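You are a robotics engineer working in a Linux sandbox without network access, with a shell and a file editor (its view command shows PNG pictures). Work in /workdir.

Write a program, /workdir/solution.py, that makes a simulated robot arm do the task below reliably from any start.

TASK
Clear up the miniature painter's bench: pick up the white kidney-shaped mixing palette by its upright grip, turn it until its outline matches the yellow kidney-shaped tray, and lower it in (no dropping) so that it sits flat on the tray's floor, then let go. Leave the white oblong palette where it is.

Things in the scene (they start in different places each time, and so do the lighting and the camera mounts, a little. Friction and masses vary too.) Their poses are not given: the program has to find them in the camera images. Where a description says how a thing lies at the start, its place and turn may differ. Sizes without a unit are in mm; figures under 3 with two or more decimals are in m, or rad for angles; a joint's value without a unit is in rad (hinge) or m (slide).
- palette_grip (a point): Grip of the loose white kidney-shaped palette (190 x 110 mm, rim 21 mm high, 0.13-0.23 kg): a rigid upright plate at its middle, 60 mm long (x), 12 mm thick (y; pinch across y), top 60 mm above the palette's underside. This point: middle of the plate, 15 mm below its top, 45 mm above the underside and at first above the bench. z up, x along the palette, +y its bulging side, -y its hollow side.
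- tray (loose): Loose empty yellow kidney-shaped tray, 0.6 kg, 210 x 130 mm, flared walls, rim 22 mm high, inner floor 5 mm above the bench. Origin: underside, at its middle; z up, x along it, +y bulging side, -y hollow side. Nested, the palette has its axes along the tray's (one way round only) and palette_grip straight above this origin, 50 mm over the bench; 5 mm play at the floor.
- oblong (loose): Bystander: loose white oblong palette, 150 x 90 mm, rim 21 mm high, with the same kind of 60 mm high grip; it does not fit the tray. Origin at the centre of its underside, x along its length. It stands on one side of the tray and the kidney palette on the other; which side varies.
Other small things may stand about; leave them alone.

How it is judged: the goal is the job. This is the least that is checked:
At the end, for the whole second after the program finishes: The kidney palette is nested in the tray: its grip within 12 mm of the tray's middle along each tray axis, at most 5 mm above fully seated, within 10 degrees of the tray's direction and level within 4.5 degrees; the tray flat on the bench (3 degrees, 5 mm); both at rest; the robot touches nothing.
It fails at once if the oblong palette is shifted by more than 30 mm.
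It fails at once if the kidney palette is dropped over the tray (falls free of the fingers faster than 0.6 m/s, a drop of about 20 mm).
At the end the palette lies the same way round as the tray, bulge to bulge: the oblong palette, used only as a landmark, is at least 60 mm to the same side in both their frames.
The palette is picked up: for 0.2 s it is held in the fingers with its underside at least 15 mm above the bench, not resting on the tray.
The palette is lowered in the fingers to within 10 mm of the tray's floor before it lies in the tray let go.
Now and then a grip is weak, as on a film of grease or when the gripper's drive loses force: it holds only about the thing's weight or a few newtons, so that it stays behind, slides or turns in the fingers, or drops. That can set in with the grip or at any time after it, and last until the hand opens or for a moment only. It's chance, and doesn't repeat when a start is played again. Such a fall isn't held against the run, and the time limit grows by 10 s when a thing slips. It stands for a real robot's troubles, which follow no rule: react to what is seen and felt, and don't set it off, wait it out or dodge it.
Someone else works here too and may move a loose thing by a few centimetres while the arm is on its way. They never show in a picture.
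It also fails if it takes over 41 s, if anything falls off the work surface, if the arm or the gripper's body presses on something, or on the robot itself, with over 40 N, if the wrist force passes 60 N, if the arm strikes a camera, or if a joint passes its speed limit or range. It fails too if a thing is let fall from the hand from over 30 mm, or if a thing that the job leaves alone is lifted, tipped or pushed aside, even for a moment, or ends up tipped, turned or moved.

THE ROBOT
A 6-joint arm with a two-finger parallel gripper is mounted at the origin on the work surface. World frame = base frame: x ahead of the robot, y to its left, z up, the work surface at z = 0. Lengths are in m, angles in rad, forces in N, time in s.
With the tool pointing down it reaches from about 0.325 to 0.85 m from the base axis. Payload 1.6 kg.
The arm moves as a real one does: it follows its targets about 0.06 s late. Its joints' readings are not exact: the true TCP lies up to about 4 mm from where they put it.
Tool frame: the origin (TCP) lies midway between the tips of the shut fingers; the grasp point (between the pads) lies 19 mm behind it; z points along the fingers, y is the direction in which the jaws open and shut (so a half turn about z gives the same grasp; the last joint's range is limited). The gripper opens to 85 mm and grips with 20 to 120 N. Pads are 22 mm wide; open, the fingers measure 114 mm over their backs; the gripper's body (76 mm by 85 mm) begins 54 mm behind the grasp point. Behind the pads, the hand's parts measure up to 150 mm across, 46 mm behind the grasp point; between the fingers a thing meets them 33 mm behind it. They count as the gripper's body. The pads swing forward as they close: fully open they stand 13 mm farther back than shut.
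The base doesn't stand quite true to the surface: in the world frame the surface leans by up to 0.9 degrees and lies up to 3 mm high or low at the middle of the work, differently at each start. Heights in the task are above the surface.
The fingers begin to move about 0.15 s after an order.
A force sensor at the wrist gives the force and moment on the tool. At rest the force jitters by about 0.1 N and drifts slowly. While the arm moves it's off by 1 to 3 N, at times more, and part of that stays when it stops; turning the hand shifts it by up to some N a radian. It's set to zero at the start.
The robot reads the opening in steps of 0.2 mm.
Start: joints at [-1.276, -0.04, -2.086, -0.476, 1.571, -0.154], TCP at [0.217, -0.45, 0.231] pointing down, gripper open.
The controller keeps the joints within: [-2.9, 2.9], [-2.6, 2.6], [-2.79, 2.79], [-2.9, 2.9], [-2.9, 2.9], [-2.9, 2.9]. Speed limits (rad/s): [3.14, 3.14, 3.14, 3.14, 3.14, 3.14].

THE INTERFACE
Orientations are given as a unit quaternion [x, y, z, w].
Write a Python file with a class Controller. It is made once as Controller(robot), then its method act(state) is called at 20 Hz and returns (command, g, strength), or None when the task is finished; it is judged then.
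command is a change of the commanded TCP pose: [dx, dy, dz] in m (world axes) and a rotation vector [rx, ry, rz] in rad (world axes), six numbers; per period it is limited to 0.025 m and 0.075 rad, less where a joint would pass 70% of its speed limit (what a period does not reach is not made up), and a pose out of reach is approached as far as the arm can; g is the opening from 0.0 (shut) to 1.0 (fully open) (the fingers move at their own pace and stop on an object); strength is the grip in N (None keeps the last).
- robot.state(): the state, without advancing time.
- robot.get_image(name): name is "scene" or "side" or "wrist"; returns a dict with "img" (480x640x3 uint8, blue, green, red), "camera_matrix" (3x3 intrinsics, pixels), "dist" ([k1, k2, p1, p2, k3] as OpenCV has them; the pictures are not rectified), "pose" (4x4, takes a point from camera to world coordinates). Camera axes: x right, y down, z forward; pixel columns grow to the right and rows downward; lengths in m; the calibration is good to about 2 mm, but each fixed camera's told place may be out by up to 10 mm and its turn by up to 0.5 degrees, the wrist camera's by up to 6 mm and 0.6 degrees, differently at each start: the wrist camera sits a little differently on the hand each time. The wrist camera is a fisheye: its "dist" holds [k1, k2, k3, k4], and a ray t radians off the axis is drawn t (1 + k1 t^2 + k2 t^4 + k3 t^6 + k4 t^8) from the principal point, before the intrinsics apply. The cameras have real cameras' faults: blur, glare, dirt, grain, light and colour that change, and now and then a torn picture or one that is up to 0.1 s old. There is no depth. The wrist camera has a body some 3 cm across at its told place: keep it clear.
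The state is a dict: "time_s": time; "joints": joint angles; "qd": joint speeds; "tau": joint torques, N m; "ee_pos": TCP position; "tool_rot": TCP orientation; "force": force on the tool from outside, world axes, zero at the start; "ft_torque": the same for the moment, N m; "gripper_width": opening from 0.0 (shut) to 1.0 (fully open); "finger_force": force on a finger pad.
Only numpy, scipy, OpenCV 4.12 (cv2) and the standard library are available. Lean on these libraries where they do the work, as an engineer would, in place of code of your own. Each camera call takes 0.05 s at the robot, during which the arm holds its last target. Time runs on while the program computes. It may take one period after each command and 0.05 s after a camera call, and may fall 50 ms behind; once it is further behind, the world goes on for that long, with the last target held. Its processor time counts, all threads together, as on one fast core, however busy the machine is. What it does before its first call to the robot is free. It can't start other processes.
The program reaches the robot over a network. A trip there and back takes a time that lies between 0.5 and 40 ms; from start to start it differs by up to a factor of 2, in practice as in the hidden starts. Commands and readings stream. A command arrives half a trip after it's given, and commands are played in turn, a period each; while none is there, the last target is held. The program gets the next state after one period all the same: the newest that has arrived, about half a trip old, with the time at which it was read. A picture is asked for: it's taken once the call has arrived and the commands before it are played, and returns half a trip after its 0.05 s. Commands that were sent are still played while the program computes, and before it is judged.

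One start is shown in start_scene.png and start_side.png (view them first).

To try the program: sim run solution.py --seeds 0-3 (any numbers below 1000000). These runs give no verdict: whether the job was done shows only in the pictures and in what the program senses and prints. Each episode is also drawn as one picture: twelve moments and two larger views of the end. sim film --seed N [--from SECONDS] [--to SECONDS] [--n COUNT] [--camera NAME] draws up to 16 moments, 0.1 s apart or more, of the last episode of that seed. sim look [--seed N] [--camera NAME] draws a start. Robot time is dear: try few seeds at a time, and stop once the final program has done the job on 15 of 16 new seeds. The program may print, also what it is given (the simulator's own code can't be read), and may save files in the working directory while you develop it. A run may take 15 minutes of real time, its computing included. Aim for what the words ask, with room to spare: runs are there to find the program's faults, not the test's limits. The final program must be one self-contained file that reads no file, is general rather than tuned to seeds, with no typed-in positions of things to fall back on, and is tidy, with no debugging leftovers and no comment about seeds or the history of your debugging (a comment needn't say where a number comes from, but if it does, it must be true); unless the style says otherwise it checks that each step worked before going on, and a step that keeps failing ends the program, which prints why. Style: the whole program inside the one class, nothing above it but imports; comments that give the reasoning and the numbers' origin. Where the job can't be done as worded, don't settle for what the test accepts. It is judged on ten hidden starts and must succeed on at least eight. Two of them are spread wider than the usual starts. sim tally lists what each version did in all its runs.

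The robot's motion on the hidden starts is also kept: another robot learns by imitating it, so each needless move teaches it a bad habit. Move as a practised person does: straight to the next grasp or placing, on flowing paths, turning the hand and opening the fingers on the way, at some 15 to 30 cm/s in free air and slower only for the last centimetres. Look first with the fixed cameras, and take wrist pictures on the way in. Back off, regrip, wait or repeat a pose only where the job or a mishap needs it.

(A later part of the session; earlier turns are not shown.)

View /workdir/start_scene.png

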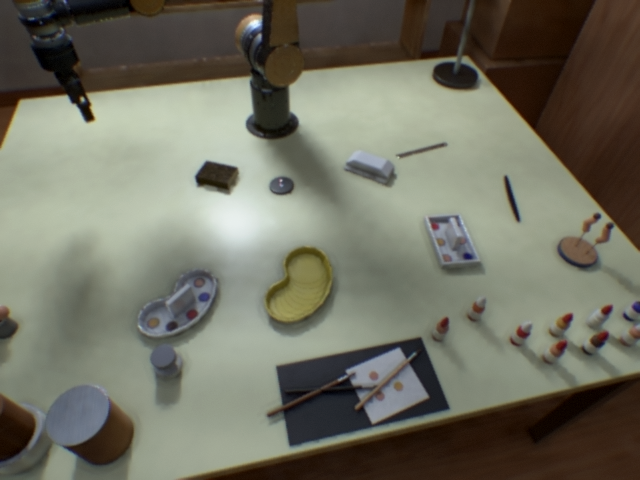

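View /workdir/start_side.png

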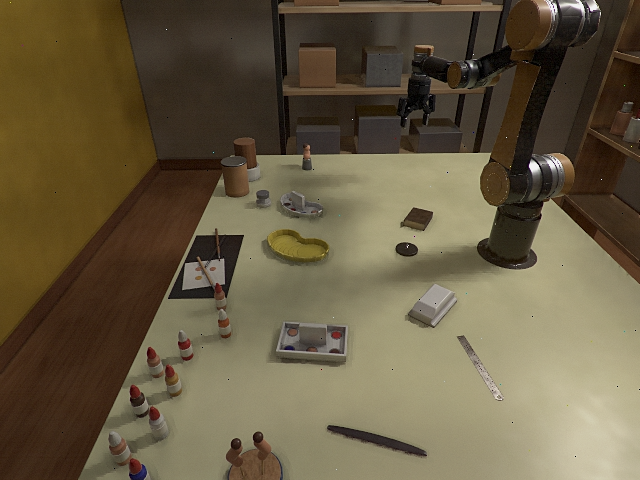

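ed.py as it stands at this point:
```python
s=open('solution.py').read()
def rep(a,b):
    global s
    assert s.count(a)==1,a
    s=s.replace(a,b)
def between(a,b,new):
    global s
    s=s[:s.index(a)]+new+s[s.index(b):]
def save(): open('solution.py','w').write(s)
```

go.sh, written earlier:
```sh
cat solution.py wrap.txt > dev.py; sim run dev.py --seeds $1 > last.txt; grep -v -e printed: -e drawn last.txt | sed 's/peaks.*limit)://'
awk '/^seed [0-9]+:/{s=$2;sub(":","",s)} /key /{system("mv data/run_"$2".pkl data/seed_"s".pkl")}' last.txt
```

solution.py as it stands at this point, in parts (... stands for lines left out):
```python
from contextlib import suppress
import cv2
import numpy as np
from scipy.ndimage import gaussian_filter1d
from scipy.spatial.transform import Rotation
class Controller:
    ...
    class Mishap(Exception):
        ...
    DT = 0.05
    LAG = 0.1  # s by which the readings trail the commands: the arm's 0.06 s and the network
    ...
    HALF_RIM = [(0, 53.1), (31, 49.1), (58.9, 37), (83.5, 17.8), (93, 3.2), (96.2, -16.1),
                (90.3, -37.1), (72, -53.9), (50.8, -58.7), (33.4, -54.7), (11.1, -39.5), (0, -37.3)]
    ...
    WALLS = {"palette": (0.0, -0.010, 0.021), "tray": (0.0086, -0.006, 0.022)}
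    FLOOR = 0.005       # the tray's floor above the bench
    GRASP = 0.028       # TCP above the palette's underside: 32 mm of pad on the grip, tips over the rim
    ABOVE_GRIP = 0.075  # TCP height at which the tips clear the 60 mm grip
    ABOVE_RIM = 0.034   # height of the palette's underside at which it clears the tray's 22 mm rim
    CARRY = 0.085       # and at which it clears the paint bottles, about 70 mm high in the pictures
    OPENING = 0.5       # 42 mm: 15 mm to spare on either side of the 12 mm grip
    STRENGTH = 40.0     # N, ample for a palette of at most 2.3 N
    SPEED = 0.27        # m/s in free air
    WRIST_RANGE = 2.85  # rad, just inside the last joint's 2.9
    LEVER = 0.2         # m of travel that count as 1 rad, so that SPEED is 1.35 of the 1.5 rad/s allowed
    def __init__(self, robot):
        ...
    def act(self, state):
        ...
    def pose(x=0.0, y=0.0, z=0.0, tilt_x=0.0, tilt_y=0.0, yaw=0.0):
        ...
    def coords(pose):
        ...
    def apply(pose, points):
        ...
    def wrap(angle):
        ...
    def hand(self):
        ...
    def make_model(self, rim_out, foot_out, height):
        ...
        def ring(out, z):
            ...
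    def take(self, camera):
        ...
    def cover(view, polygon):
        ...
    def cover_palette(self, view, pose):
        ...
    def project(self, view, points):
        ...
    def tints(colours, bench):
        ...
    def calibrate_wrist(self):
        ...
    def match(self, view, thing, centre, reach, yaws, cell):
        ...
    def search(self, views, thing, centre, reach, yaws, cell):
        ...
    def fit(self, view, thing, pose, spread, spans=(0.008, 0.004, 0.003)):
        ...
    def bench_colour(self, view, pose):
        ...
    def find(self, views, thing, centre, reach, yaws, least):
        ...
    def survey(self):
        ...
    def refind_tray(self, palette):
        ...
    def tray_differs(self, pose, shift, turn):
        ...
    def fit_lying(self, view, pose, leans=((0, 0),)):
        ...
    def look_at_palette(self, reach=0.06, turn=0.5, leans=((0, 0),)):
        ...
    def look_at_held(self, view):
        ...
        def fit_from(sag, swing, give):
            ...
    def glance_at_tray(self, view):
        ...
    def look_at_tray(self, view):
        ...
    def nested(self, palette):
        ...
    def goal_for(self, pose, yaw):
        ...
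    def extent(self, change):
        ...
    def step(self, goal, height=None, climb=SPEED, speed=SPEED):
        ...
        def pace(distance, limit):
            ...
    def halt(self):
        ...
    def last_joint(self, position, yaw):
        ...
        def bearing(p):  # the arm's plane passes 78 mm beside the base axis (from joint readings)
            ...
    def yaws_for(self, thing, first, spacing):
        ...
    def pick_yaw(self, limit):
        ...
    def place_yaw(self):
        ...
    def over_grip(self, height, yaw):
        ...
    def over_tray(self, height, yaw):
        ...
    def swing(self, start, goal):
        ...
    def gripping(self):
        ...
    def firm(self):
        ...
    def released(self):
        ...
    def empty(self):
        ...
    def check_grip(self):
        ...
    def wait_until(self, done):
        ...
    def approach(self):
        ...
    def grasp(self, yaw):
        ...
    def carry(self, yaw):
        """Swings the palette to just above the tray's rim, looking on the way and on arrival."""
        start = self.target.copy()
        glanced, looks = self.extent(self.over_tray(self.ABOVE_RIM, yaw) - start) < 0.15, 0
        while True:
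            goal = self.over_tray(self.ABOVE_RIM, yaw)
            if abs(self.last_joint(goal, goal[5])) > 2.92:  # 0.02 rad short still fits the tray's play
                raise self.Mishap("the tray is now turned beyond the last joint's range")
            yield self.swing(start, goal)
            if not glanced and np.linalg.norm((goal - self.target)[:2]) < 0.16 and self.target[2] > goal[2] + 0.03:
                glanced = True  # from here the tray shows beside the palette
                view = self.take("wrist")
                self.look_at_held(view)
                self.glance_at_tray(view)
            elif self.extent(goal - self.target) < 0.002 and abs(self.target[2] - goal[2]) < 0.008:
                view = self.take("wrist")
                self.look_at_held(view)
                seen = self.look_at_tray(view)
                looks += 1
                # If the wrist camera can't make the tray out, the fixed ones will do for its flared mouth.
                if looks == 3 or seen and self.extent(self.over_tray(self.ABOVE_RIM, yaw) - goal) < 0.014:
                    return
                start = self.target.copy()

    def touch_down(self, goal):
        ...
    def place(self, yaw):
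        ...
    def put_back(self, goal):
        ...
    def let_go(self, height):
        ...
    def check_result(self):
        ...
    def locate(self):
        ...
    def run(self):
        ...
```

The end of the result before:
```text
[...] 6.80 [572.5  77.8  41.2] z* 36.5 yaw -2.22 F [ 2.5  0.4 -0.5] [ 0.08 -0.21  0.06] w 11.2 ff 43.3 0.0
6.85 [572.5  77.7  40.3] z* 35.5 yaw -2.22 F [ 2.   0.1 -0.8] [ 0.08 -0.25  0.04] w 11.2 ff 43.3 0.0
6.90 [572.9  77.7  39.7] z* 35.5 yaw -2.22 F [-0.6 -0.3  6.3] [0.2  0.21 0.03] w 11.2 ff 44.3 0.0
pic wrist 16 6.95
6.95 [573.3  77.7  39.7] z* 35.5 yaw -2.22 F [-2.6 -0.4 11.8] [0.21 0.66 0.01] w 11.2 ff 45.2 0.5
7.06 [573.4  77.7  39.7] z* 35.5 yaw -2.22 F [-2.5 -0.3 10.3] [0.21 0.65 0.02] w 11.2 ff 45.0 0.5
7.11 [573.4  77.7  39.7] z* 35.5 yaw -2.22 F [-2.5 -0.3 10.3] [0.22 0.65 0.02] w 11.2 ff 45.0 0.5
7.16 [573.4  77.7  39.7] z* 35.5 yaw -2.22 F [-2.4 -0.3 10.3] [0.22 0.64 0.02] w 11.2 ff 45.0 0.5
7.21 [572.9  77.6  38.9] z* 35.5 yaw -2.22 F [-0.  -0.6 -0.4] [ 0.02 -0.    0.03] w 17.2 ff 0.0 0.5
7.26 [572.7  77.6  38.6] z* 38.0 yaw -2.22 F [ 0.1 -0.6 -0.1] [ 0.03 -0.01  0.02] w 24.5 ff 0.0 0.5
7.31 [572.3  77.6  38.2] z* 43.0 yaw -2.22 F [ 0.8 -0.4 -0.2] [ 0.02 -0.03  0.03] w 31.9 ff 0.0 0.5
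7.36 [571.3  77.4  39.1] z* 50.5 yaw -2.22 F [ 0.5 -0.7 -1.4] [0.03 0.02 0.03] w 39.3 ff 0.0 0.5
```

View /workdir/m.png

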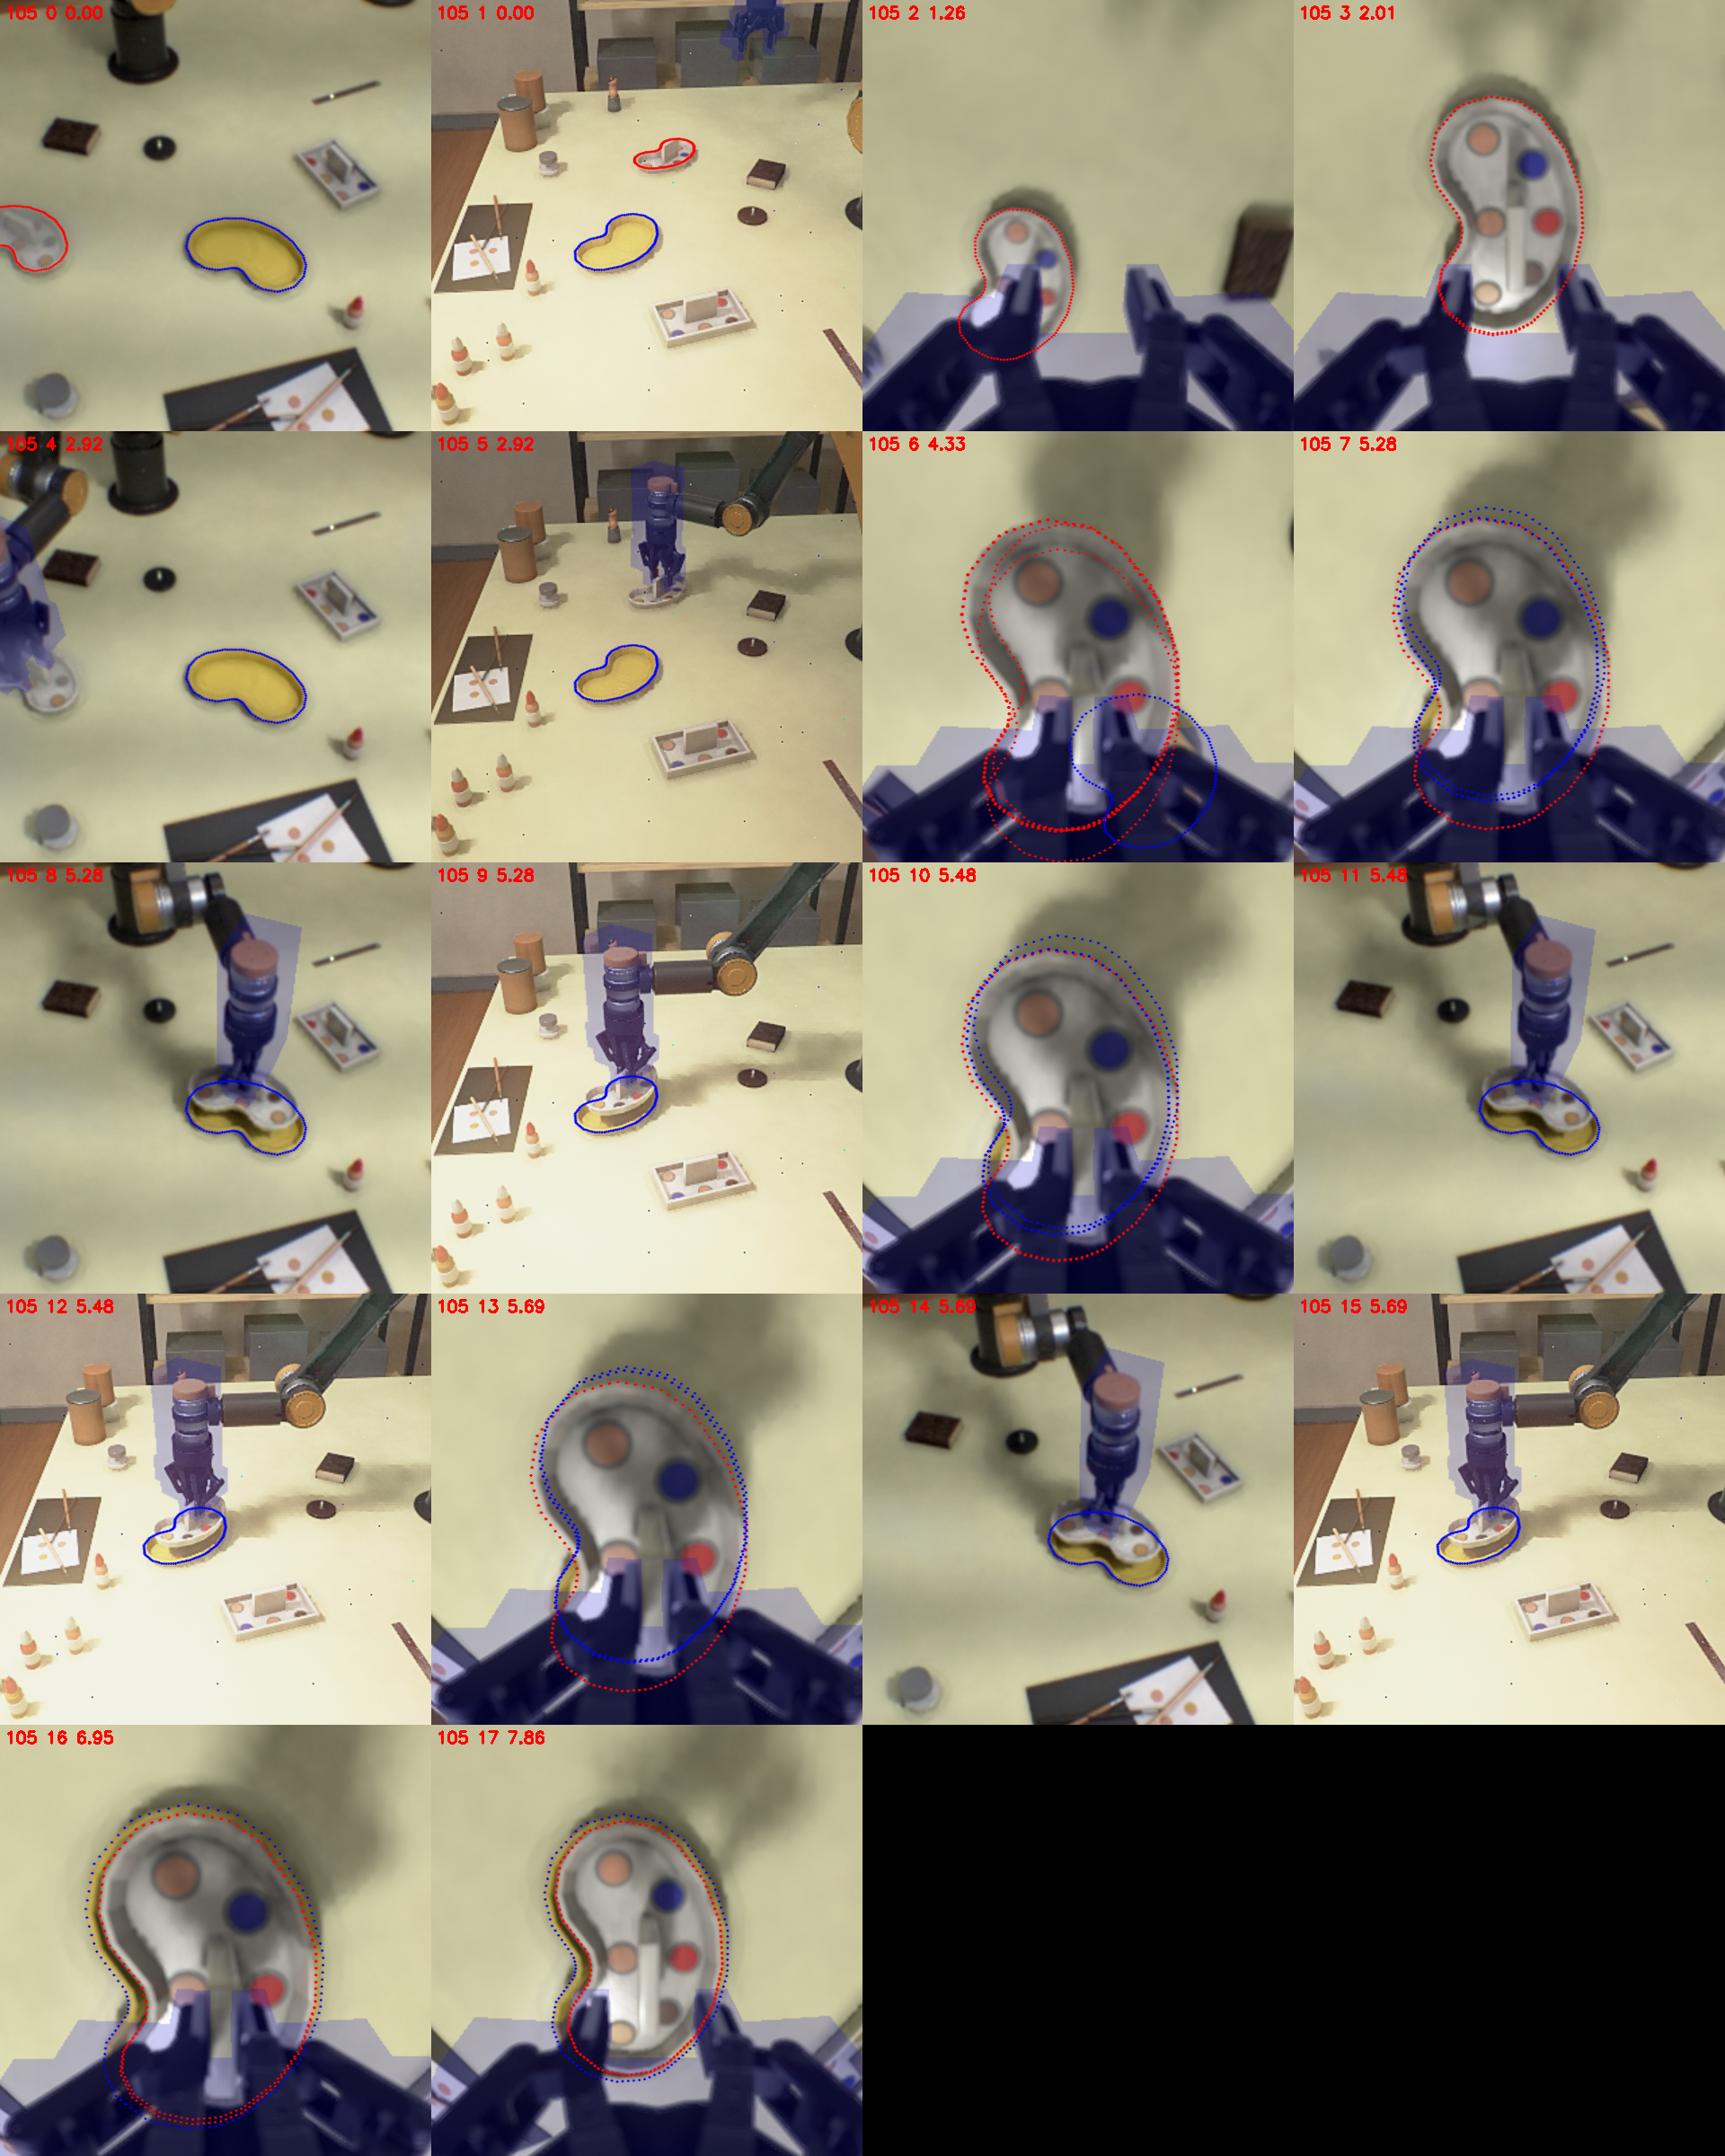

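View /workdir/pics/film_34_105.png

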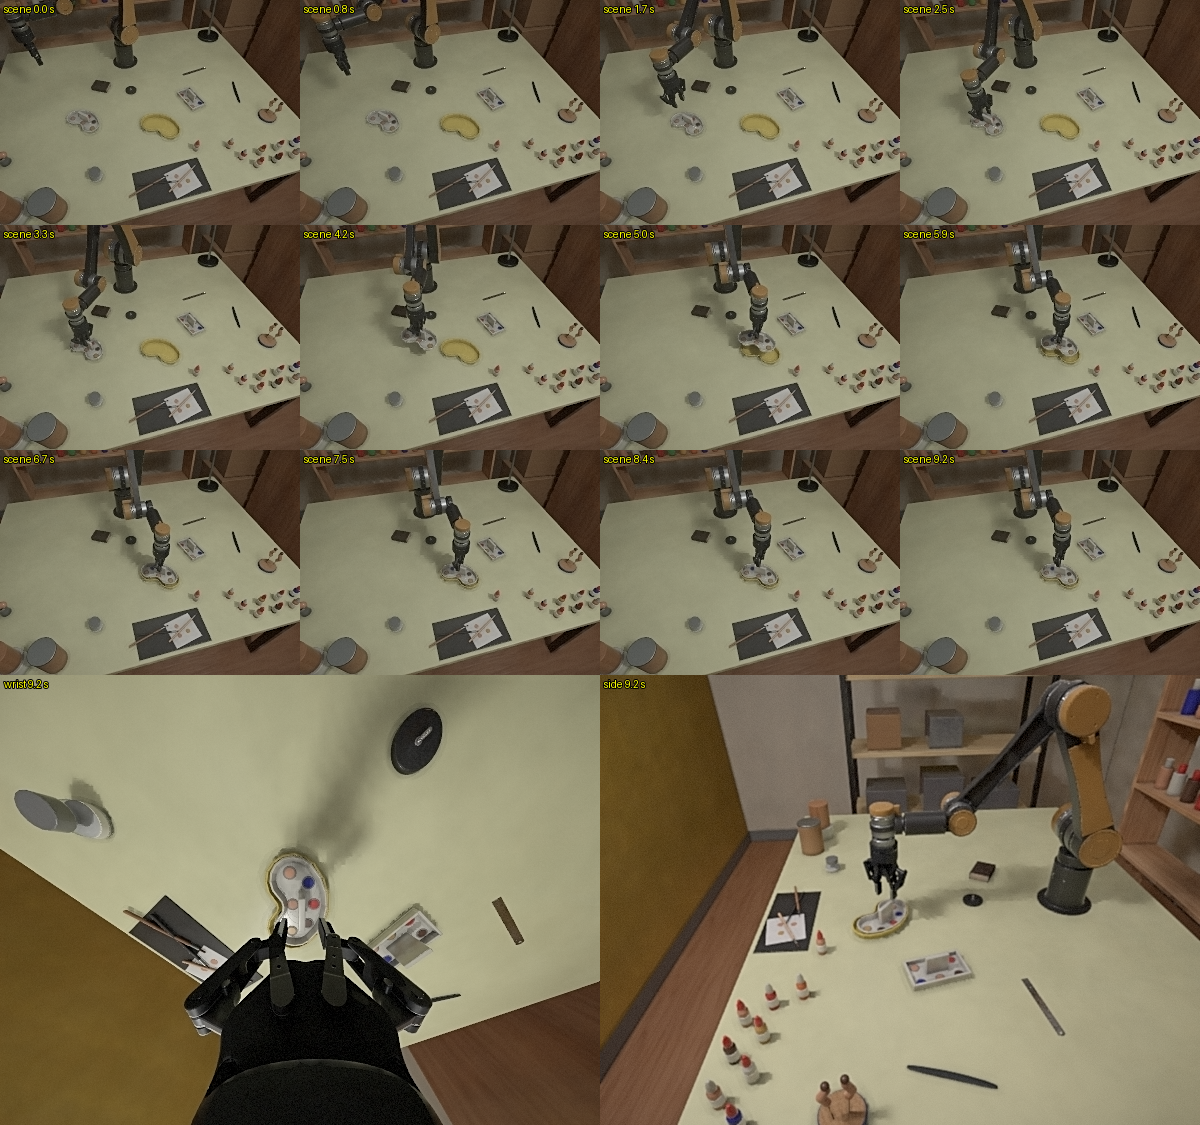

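```bash
cd /workdir; python3 - <<'E'
from ed import *
rep('''                    return
                start = self.target.copy()
''','''                    return
                if not seen:
                    # In line, about 10 mm of the tray's end shows on the camera's side (the hand's +x).
                    # If the palette hides even that, the tray lies at least so far the other way.
                    self.tray[:2, 3] -= 0.01 * view["hand"][:2, 0]
                start = self.target.copy()
''')
save()
E
bash go.sh 105; python3 show.py s 105 5.2 7.2 | cut -c1-80; python3 show.py f 105 | grep tray | cut -c1-80
```

```text
seed 105: ran (9.04 s, 0.2 s of it while the program computed)
   {'wrist_N': 7.97, 'joint_speed': 0.56}; upsets: ['palette was moved 29 mm at 1.2 s']
    key 484442229
    Nested: 1.6 mm off centre, turned 0.8 degrees.
    end [-0.0962 -1.3597  7.3991 -0.1387  0.2051  0.4066]
1 run
seed 105
5.22 [570.8  76.7  83.4] z* 74.2 yaw -2.23 F [ 0.8  0.2 -2.3] [0.05 0.02 0.03] w
pic wrist 7 5.275
pic scene 8 5.275
pic side 9 5.275
5.28 [571.5  77.5  79.7] z* 72.0 yaw -2.23 F [ 0.  -0.4 -2.3] [0.03 0.01 0.02] w
5.48 [572.9  77.4  76.4] z* 70.6 yaw -2.23 F [-0.2 -0.5 -1. ] [0.   0.06 0.03] w
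5.53 [574.3  77.5  74.8] z* 69.9 yaw -2.22 F [ 0.2 -1.9 -2. ] [-0.02  0.01  0.03
5.58 [575.7  79.8  73.2] z* 69.6 yaw -2.22 F [ 0.5 -0.3 -2.4] [ 0.01 -0.    0.01
pic wrist 10 5.6333
5.63 [576.9  82.4  72.4] z* 66.8 yaw -2.22 F [ 0.8 -0.1 -2.5] [ 0.02 -0.    0.01
5.73 [578.4  85.4  71.7] z* 62.8 yaw -2.22 F [-0.  -0.3 -1.2] [-0.    0.03  0.01
5.78 [579.9  85.   69.6] z* 58.8 yaw -2.22 F [ 0.4 -0.  -1.3] [ 0.07 -0.04  0.01
5.83 [581.1  83.9  65.8] z* 55.5 yaw -2.22 F [ 0.4 -0.6 -2.1] [ 0.01 -0.02  0.02
5.88 [581.6  82.8  61.6] z* 52.9 yaw -2.22 F [ 1.3 -0.4 -2.6] [ 0.02 -0.    0.02
5.93 [581.9  81.6  57.9] z* 51.1 yaw -2.22 F [-0.1 -0.4 -2.8] [0.04 0.   0.01] w
5.98 [582.4  80.4  55.4] z* 49.6 yaw -2.22 F [ 0.2 -1.1 -2.9] [ 0.03 -0.03  0.01
6.03 [582.7  79.7  53.6] z* 48.6 yaw -2.22 F [ 0.  -0.2 -2.6] [0.03 0.   0.01] w
6.08 [582.9  79.7  52.4] z* 47.6 yaw -2.22 F [ 0.5  0.  -2.5] [ 0.03 -0.    0.02
6.13 [583.1  79.8  51.5] z* 46.6 yaw -2.22 F [ 0.7 -0.4 -1.9] [-0.01  0.02  0.02
6.18 [583.3  79.9  50.7] z* 45.6 yaw -2.22 F [ 0.7 -0.1 -2. ] [0.01 0.02 0.02] w
6.23 [583.5  80.   49.8] z* 44.6 yaw -2.22 F [ 0.5 -0.2 -2.1] [0.02 0.   0.03] w
6.28 [583.6  80.   48.9] z* 43.6 yaw -2.22 F [ 0.5 -0.5 -2.4] [0.02 0.   0.02] w
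6.33 [583.6  80.1  47.9] z* 42.6 yaw -2.22 F [ 0.5 -0.5 -2.1] [0.02 0.01 0.02] w
6.38 [583.4  80.1  46.8] z* 41.6 yaw -2.22 F [ 0.6 -0.2 -2.2] [0.03 0.01 0.03] w
6.43 [583.2  80.1  45.7] z* 40.6 yaw -2.22 F [ 0.7  0.  -2. ] [0.03 0.02 0.01] w
6.48 [583.1  80.2  44.5] z* 39.6 yaw -2.22 F [ 0.1 -0.6 -2.1] [0.04 0.01 0.03] w
6.53 [583.   80.2  43.5] z* 38.6 yaw -2.22 F [ 0.5 -0.6 -2.3] [0.02 0.02 0.03] w
6.58 [582.9  80.2  42.4] z* 37.6 yaw -2.22 F [ 0.2 -0.7 -2.2] [0.03 0.01 0.03] w
6.63 [582.8  80.2  41.3] z* 36.6 yaw -2.22 F [ 0.4 -1.  -1.8] [0.03 0.01 0.05] w
6.68 [582.8  80.2  40.3] z* 35.6 yaw -2.22 F [ 0.7 -1.  -1.5] [0.01 0.03 0.03] w
6.73 [583.1  80.3  39.7] z* 35.6 yaw -2.22 F [-0.  -1.2  3.6] [0.05 0.09 0.04] w
pic wrist 11 6.7833
6.78 [583.6  80.5  39.6] z* 35.6 yaw -2.22 F [-1.6 -1.   9.4] [0.03 0.55 0.04] w
6.89 [583.7  80.5  39.6] z* 35.6 yaw -2.22 F [-1.2 -1.1  7.7] [0.03 0.49 0.03] w
6.94 [583.7  80.5  39.7] z* 35.6 yaw -2.22 F [-1.2 -1.2  7.6] [0.02 0.5  0.03] w
6.99 [583.7  80.5  39.6] z* 35.6 yaw -2.22 F [-1.2 -1.1  7.7] [0.03 0.48 0.04] w
7.04 [583.4  80.6  39.1] z* 35.6 yaw -2.22 F [ 0.7 -0.1  0.1] [0.02 0.04 0.03] w
7.09 [583.3  80.7  38.9] z* 38.1 yaw -2.22 F [ 0.5 -0.4  0.3] [0.01 0.02 0.03] w
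7.14 [583.   80.7  38.7] z* 43.1 yaw -2.22 F [ 1.4 -0.5  0.3] [ 0.04 -0.02  0.02
7.19 [581.9  80.7  39.5] z* 50.6 yaw -2.22 F [ 0.  -0.8 -1.5] [0.03 0.01 0.03] w
 fit 0 tray [0.5694 0.0788 0.     0.0001 0.0001 0.9015] 0.99 0.99 [ 0.0036  0.00
 fit 1 tray [ 0.5765  0.0755 -0.     -0.      0.0001  0.9197] 1.00 1.00 [ 0.0013
 fit 4 tray [0.5694 0.0788 0.     0.0001 0.0001 0.902 ] 0.99 0.99 [ 0.0025  0.00
 fit 5 tray [ 0.5765  0.0756 -0.      0.      0.0001  0.9188] 0.99 0.99 [-0.0041
 fit 6 tray [0.5579 0.0658 0.0048 0.     0.     1.2071] 0.00 0.00 [ 0. -0.  0.  
 fit 7 tray [ 0.5783  0.0787  0.0049 -0.     -0.      0.9113] 0.00 0.00 [ 0.004 
 fit 8 tray [ 0.5705  0.0782 -0.      0.     -0.      0.9035] 0.55 0.99 [-0.0001
 fit 9 tray [ 0.5769  0.0754  0.     -0.      0.      0.9335] 0.55 0.93 [-0.0097
 fit 7 tray [ 0.5783  0.0788  0.0049 -0.     -0.      0.9114] 0.00 0.00 [ 0.0041
 fit 7 tray [ 0.5714  0.0762  0.005  -0.     -0.      0.9091] 0.05 0.13 [ 0.0164
 fit 10 tray [ 0.5832  0.0809  0.0049  0.     -0.      0.9046] 0.20 0.81 [-0.001
 fit 11 tray [ 0.5834  0.081   0.0034 -0.     -0.      0.905 ] 0.53 0.94 [ 0.000
 fit 12 tray [ 0.5833  0.0806  0.0027 -0.0001 -0.      0.9114] 0.65 0.98 [-0.000
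```

```bash
cd /workdir; for r in 200-207 208-215; do sim run solution.py --seeds $r | sed 's/peaks.*limit)://' | grep -v -e printed: -e drawn; done; python3 -c "
import cv2,glob,numpy as np
I=[cv2.imread(glob.glob(f'pics/film_*_{s}.png')[0]) for s in range(200,216)]
I=[np.hstack([i[:225,:300],i[450:675,900:],i[810:1035,200:400]]) for i in I]
cv2.imwrite('m.png',np.hstack([np.vstack(I[:8]),np.vstack(I[8:])]))"
```

View /workdir/m.png

```text
seed 200: ran (10.48 s, 0.2 s of it while the program computed)
   {'wrist_N': 6.93, 'joint_speed': 0.3}
    Nested: 2.6 mm off centre, turned 0.2 degrees.
seed 201: ran (12.07 s, 0.2 s of it while the program computed)
   {'wrist_N': 6.96, 'joint_speed': 0.36}
    Nested: 0.7 mm off centre, turned 0.2 degrees.
seed 202: ran (9.2 s, 0.21 s of it while the program computed)
   {'wrist_N': 5.77, 'joint_speed': 0.47}
    Nested: 1.5 mm off centre, turned 0.3 degrees.
seed 203: ran (10.94 s, 0.19 s of it while the program computed)
   {'wrist_N': 5.89, 'joint_speed': 0.26}; upsets: ['palette was moved 23 mm at 3.1 s']
    Nested: 1.9 mm off centre, turned 0.3 degrees.
seed 204: ran (9.89 s, 0.19 s of it while the program computed)
   {'wrist_N': 6.71, 'joint_speed': 0.53}
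    Nested: 2.7 mm off centre, turned 0.2 degrees.
seed 205: ran (9.98 s, 0.15 s of it while the program computed)
   {'wrist_N': 7.87, 'joint_speed': 0.22}; upsets: ['palette was moved 21 mm at 2.7 s']
    Nested: 2.0 mm off centre, turned 0.3 degrees.
seed 206: ran (9.19 s, 0.23 s of it while the program computed)
   {'wrist_N': 6.97, 'joint_speed': 0.2}; upsets: ['palette was moved 22 mm at 1.7 s']
    Nested: 2.1 mm off centre, turned 0.3 degrees.
seed 207: ran (7.97 s, 0.24 s of it while the program computed)
   {'wrist_N': 9.57, 'joint_speed': 0.42}; upsets: ['palette was moved 16 mm at 0.7 s']
    Nested: 2.6 mm off centre, turned 0.0 degrees.
8 run
seed 208: ran (9.01 s, 0.26 s of it while the program computed)
   {'wrist_N': 7.37, 'joint_speed': 0.39}
    Nested: 2.0 mm off centre, turned 0.1 degrees.
seed 209: ran (9.97 s, 0.22 s of it while the program computed)
   {'wrist_N': 8.28, 'joint_speed': 0.35}
    Nested: 3.0 mm off centre, turned 0.3 degrees.
seed 210: ran (8.83 s, 0.25 s of it while the program computed)
   {'wrist_N': 6.25, 'joint_speed': 0.42}; upsets: ['palette was moved 23 mm at 1.8 s']
    Nested: 1.9 mm off centre, turned 0.3 degrees.
seed 211: ran (11.03 s, 0.24 s of it while the program computed)
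   {'wrist_N': 16.49, 'joint_speed': 0.27}; upsets: ['palette was moved 22 mm at 3.4 s']
    Nested: 2.3 mm off centre, turned 0.2 degrees.
seed 212: ran (8.54 s, 0.21 s of it while the program computed)
   {'wrist_N': 10.42, 'joint_speed': 0.32}
    Nested: 1.8 mm off centre, turned 0.4 degrees.
seed 213: ran (12.96 s, 0.22 s of it while the program computed)
   {'wrist_N': 7.94, 'joint_speed': 0.48}
    Nested: 1.4 mm off centre, turned 0.2 degrees.
seed 214: ran (9.14 s, 0.22 s of it while the program computed)
   {'wrist_N': 7.08, 'joint_speed': 0.2}; upsets: ['palette was moved 24 mm at 1.3 s']
    Nested: 2.2 mm off centre, turned 0.3 degrees.
seed 215: ran (9.67 s, 0.23 s of it while the program computed)
   {'wrist_N': 7.78, 'joint_speed': 0.28}; upsets: ['palette was moved 25 mm at 2.6 s']
    Nested: 2.1 mm off centre, turned 0.2 degrees.
8 run
```

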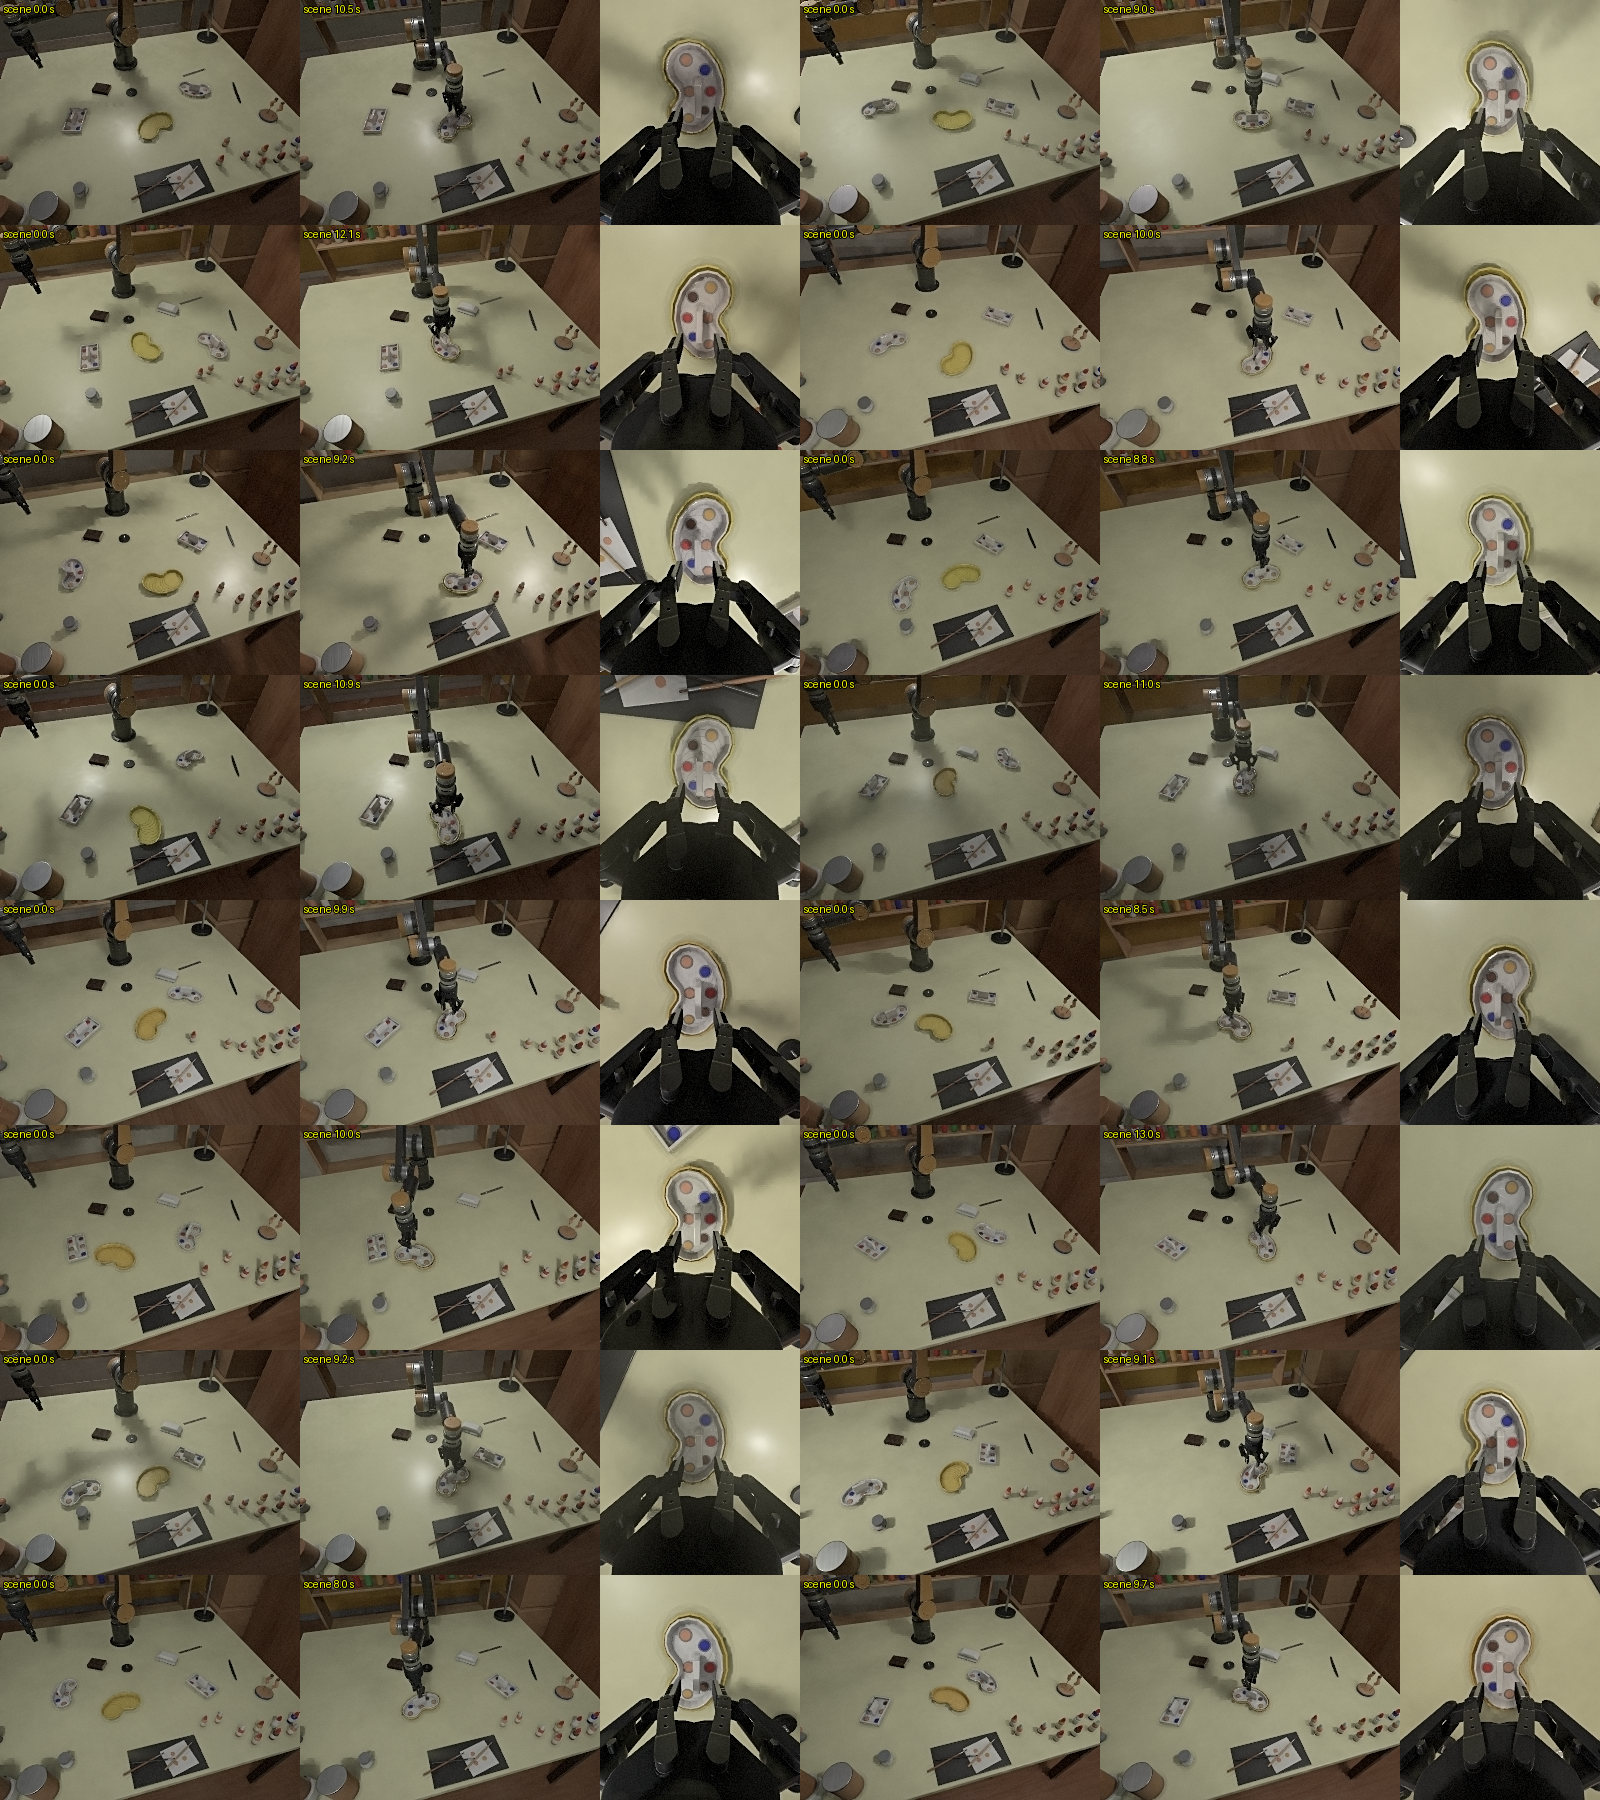

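```bash
cd /workdir; sim tally; a=$(sim film --seed 213 --from 3.2 --to 12 --n 16 --camera side | awk '{print $NF}'); b=$(sim film --seed 211 --from 4 --to 9.6 --n 16 --camera side| awk '{print $NF}'); cp $a a.png; cp $b b.png; grep -n "open(\|pickle\|seed" solution.py
```

View /workdir/a.png

View /workdir/b.png

```text
versions 1-3: 11 runs
version 4, dev.py: 2 runs, on seeds 2-3; peak wrist force 9 N, highest fall 0 mm, largest shift of a thing to be left alone 0 mm
version 5, dev.py: 6 runs, on seeds 4-9; peak wrist force 13 N, highest fall 0 mm, largest shift of a thing to be left alone 0 mm
version 6, dev.py: 1 runs, on seeds 10; peak wrist force 8 N, highest fall 36 mm, largest shift of a thing to be left alone 0 mm
version 7, dev.py: 1 runs, on seeds 11; peak wrist force 6 N, highest fall 0 mm, largest shift of a thing to be left alone 0 mm
version 8, dev.py: 1 runs, on seeds 12; peak wrist force 10 N, highest fall 0 mm, largest shift of a thing to be left alone 0 mm
version 9, dev.py: 1 runs, on seeds 13; peak wrist force 12 N, highest fall 0 mm, largest shift of a thing to be left alone 0 mm
version 10, dev.py: 1 runs, on seeds 14; peak wrist force 6 N, highest fall 3 mm, largest shift of a thing to be left alone 0 mm
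version 11, dev.py: 2 runs, on seeds 15-16; peak wrist force 10 N, highest fall 46 mm, largest shift of a thing to be left alone 0 mm
version 12, solution.py: 8 runs, on seeds 100-107; peak wrist force 12 N, highest fall 0 mm, largest shift of a thing to be left alone 0 mm
version 13, dev.py: 1 runs, on seeds 105; peak wrist force 11 N, highest fall 0 mm, largest shift of a thing to be left alone 0 mm
version 14, dev.py: 1 runs, on seeds 105; peak wrist force 8 N, highest fall 0 mm, largest shift of a thing to be left alone 0 mm
version 15, solution.py as it stands: 16 runs, on seeds 200-215; peak wrist force 16 N, highest fall 0 mm, largest shift of a thing to be left alone 0 mm
```

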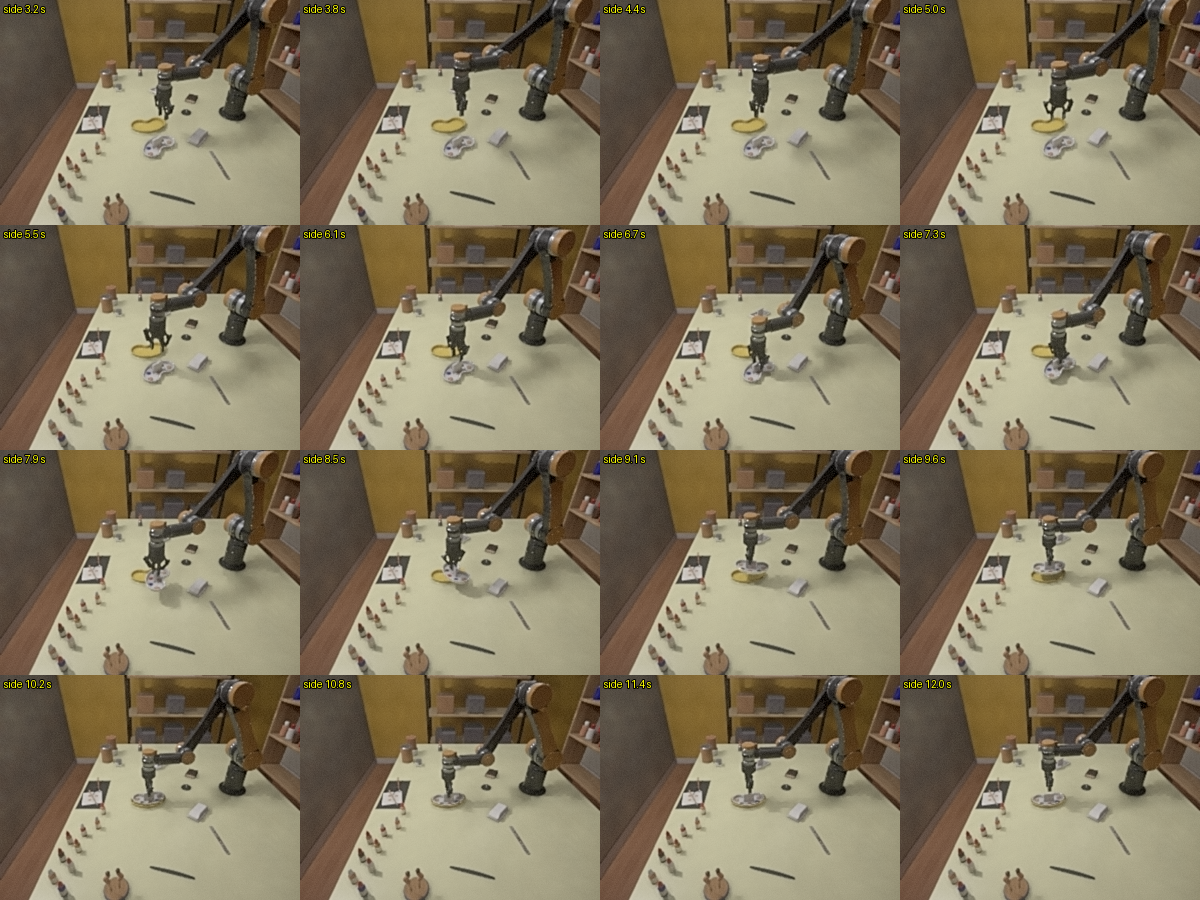

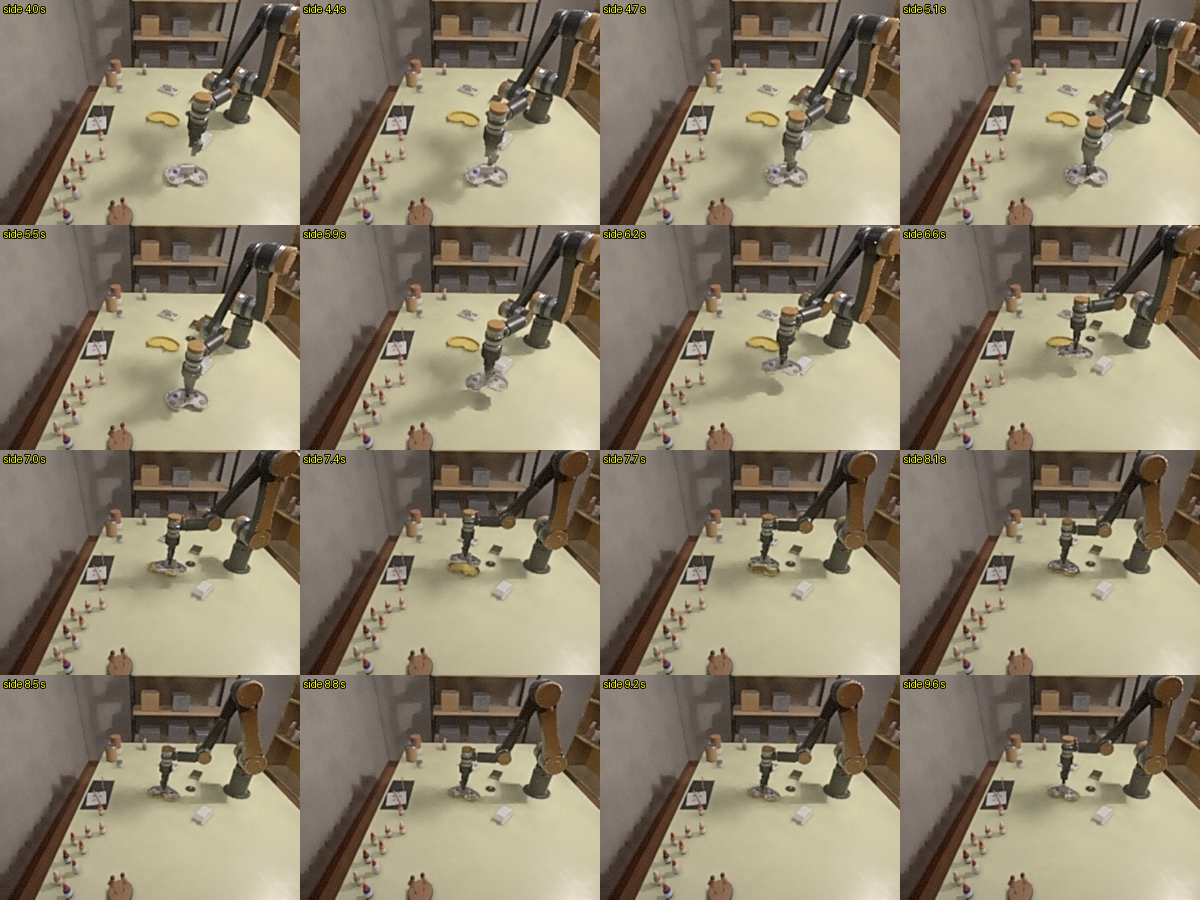

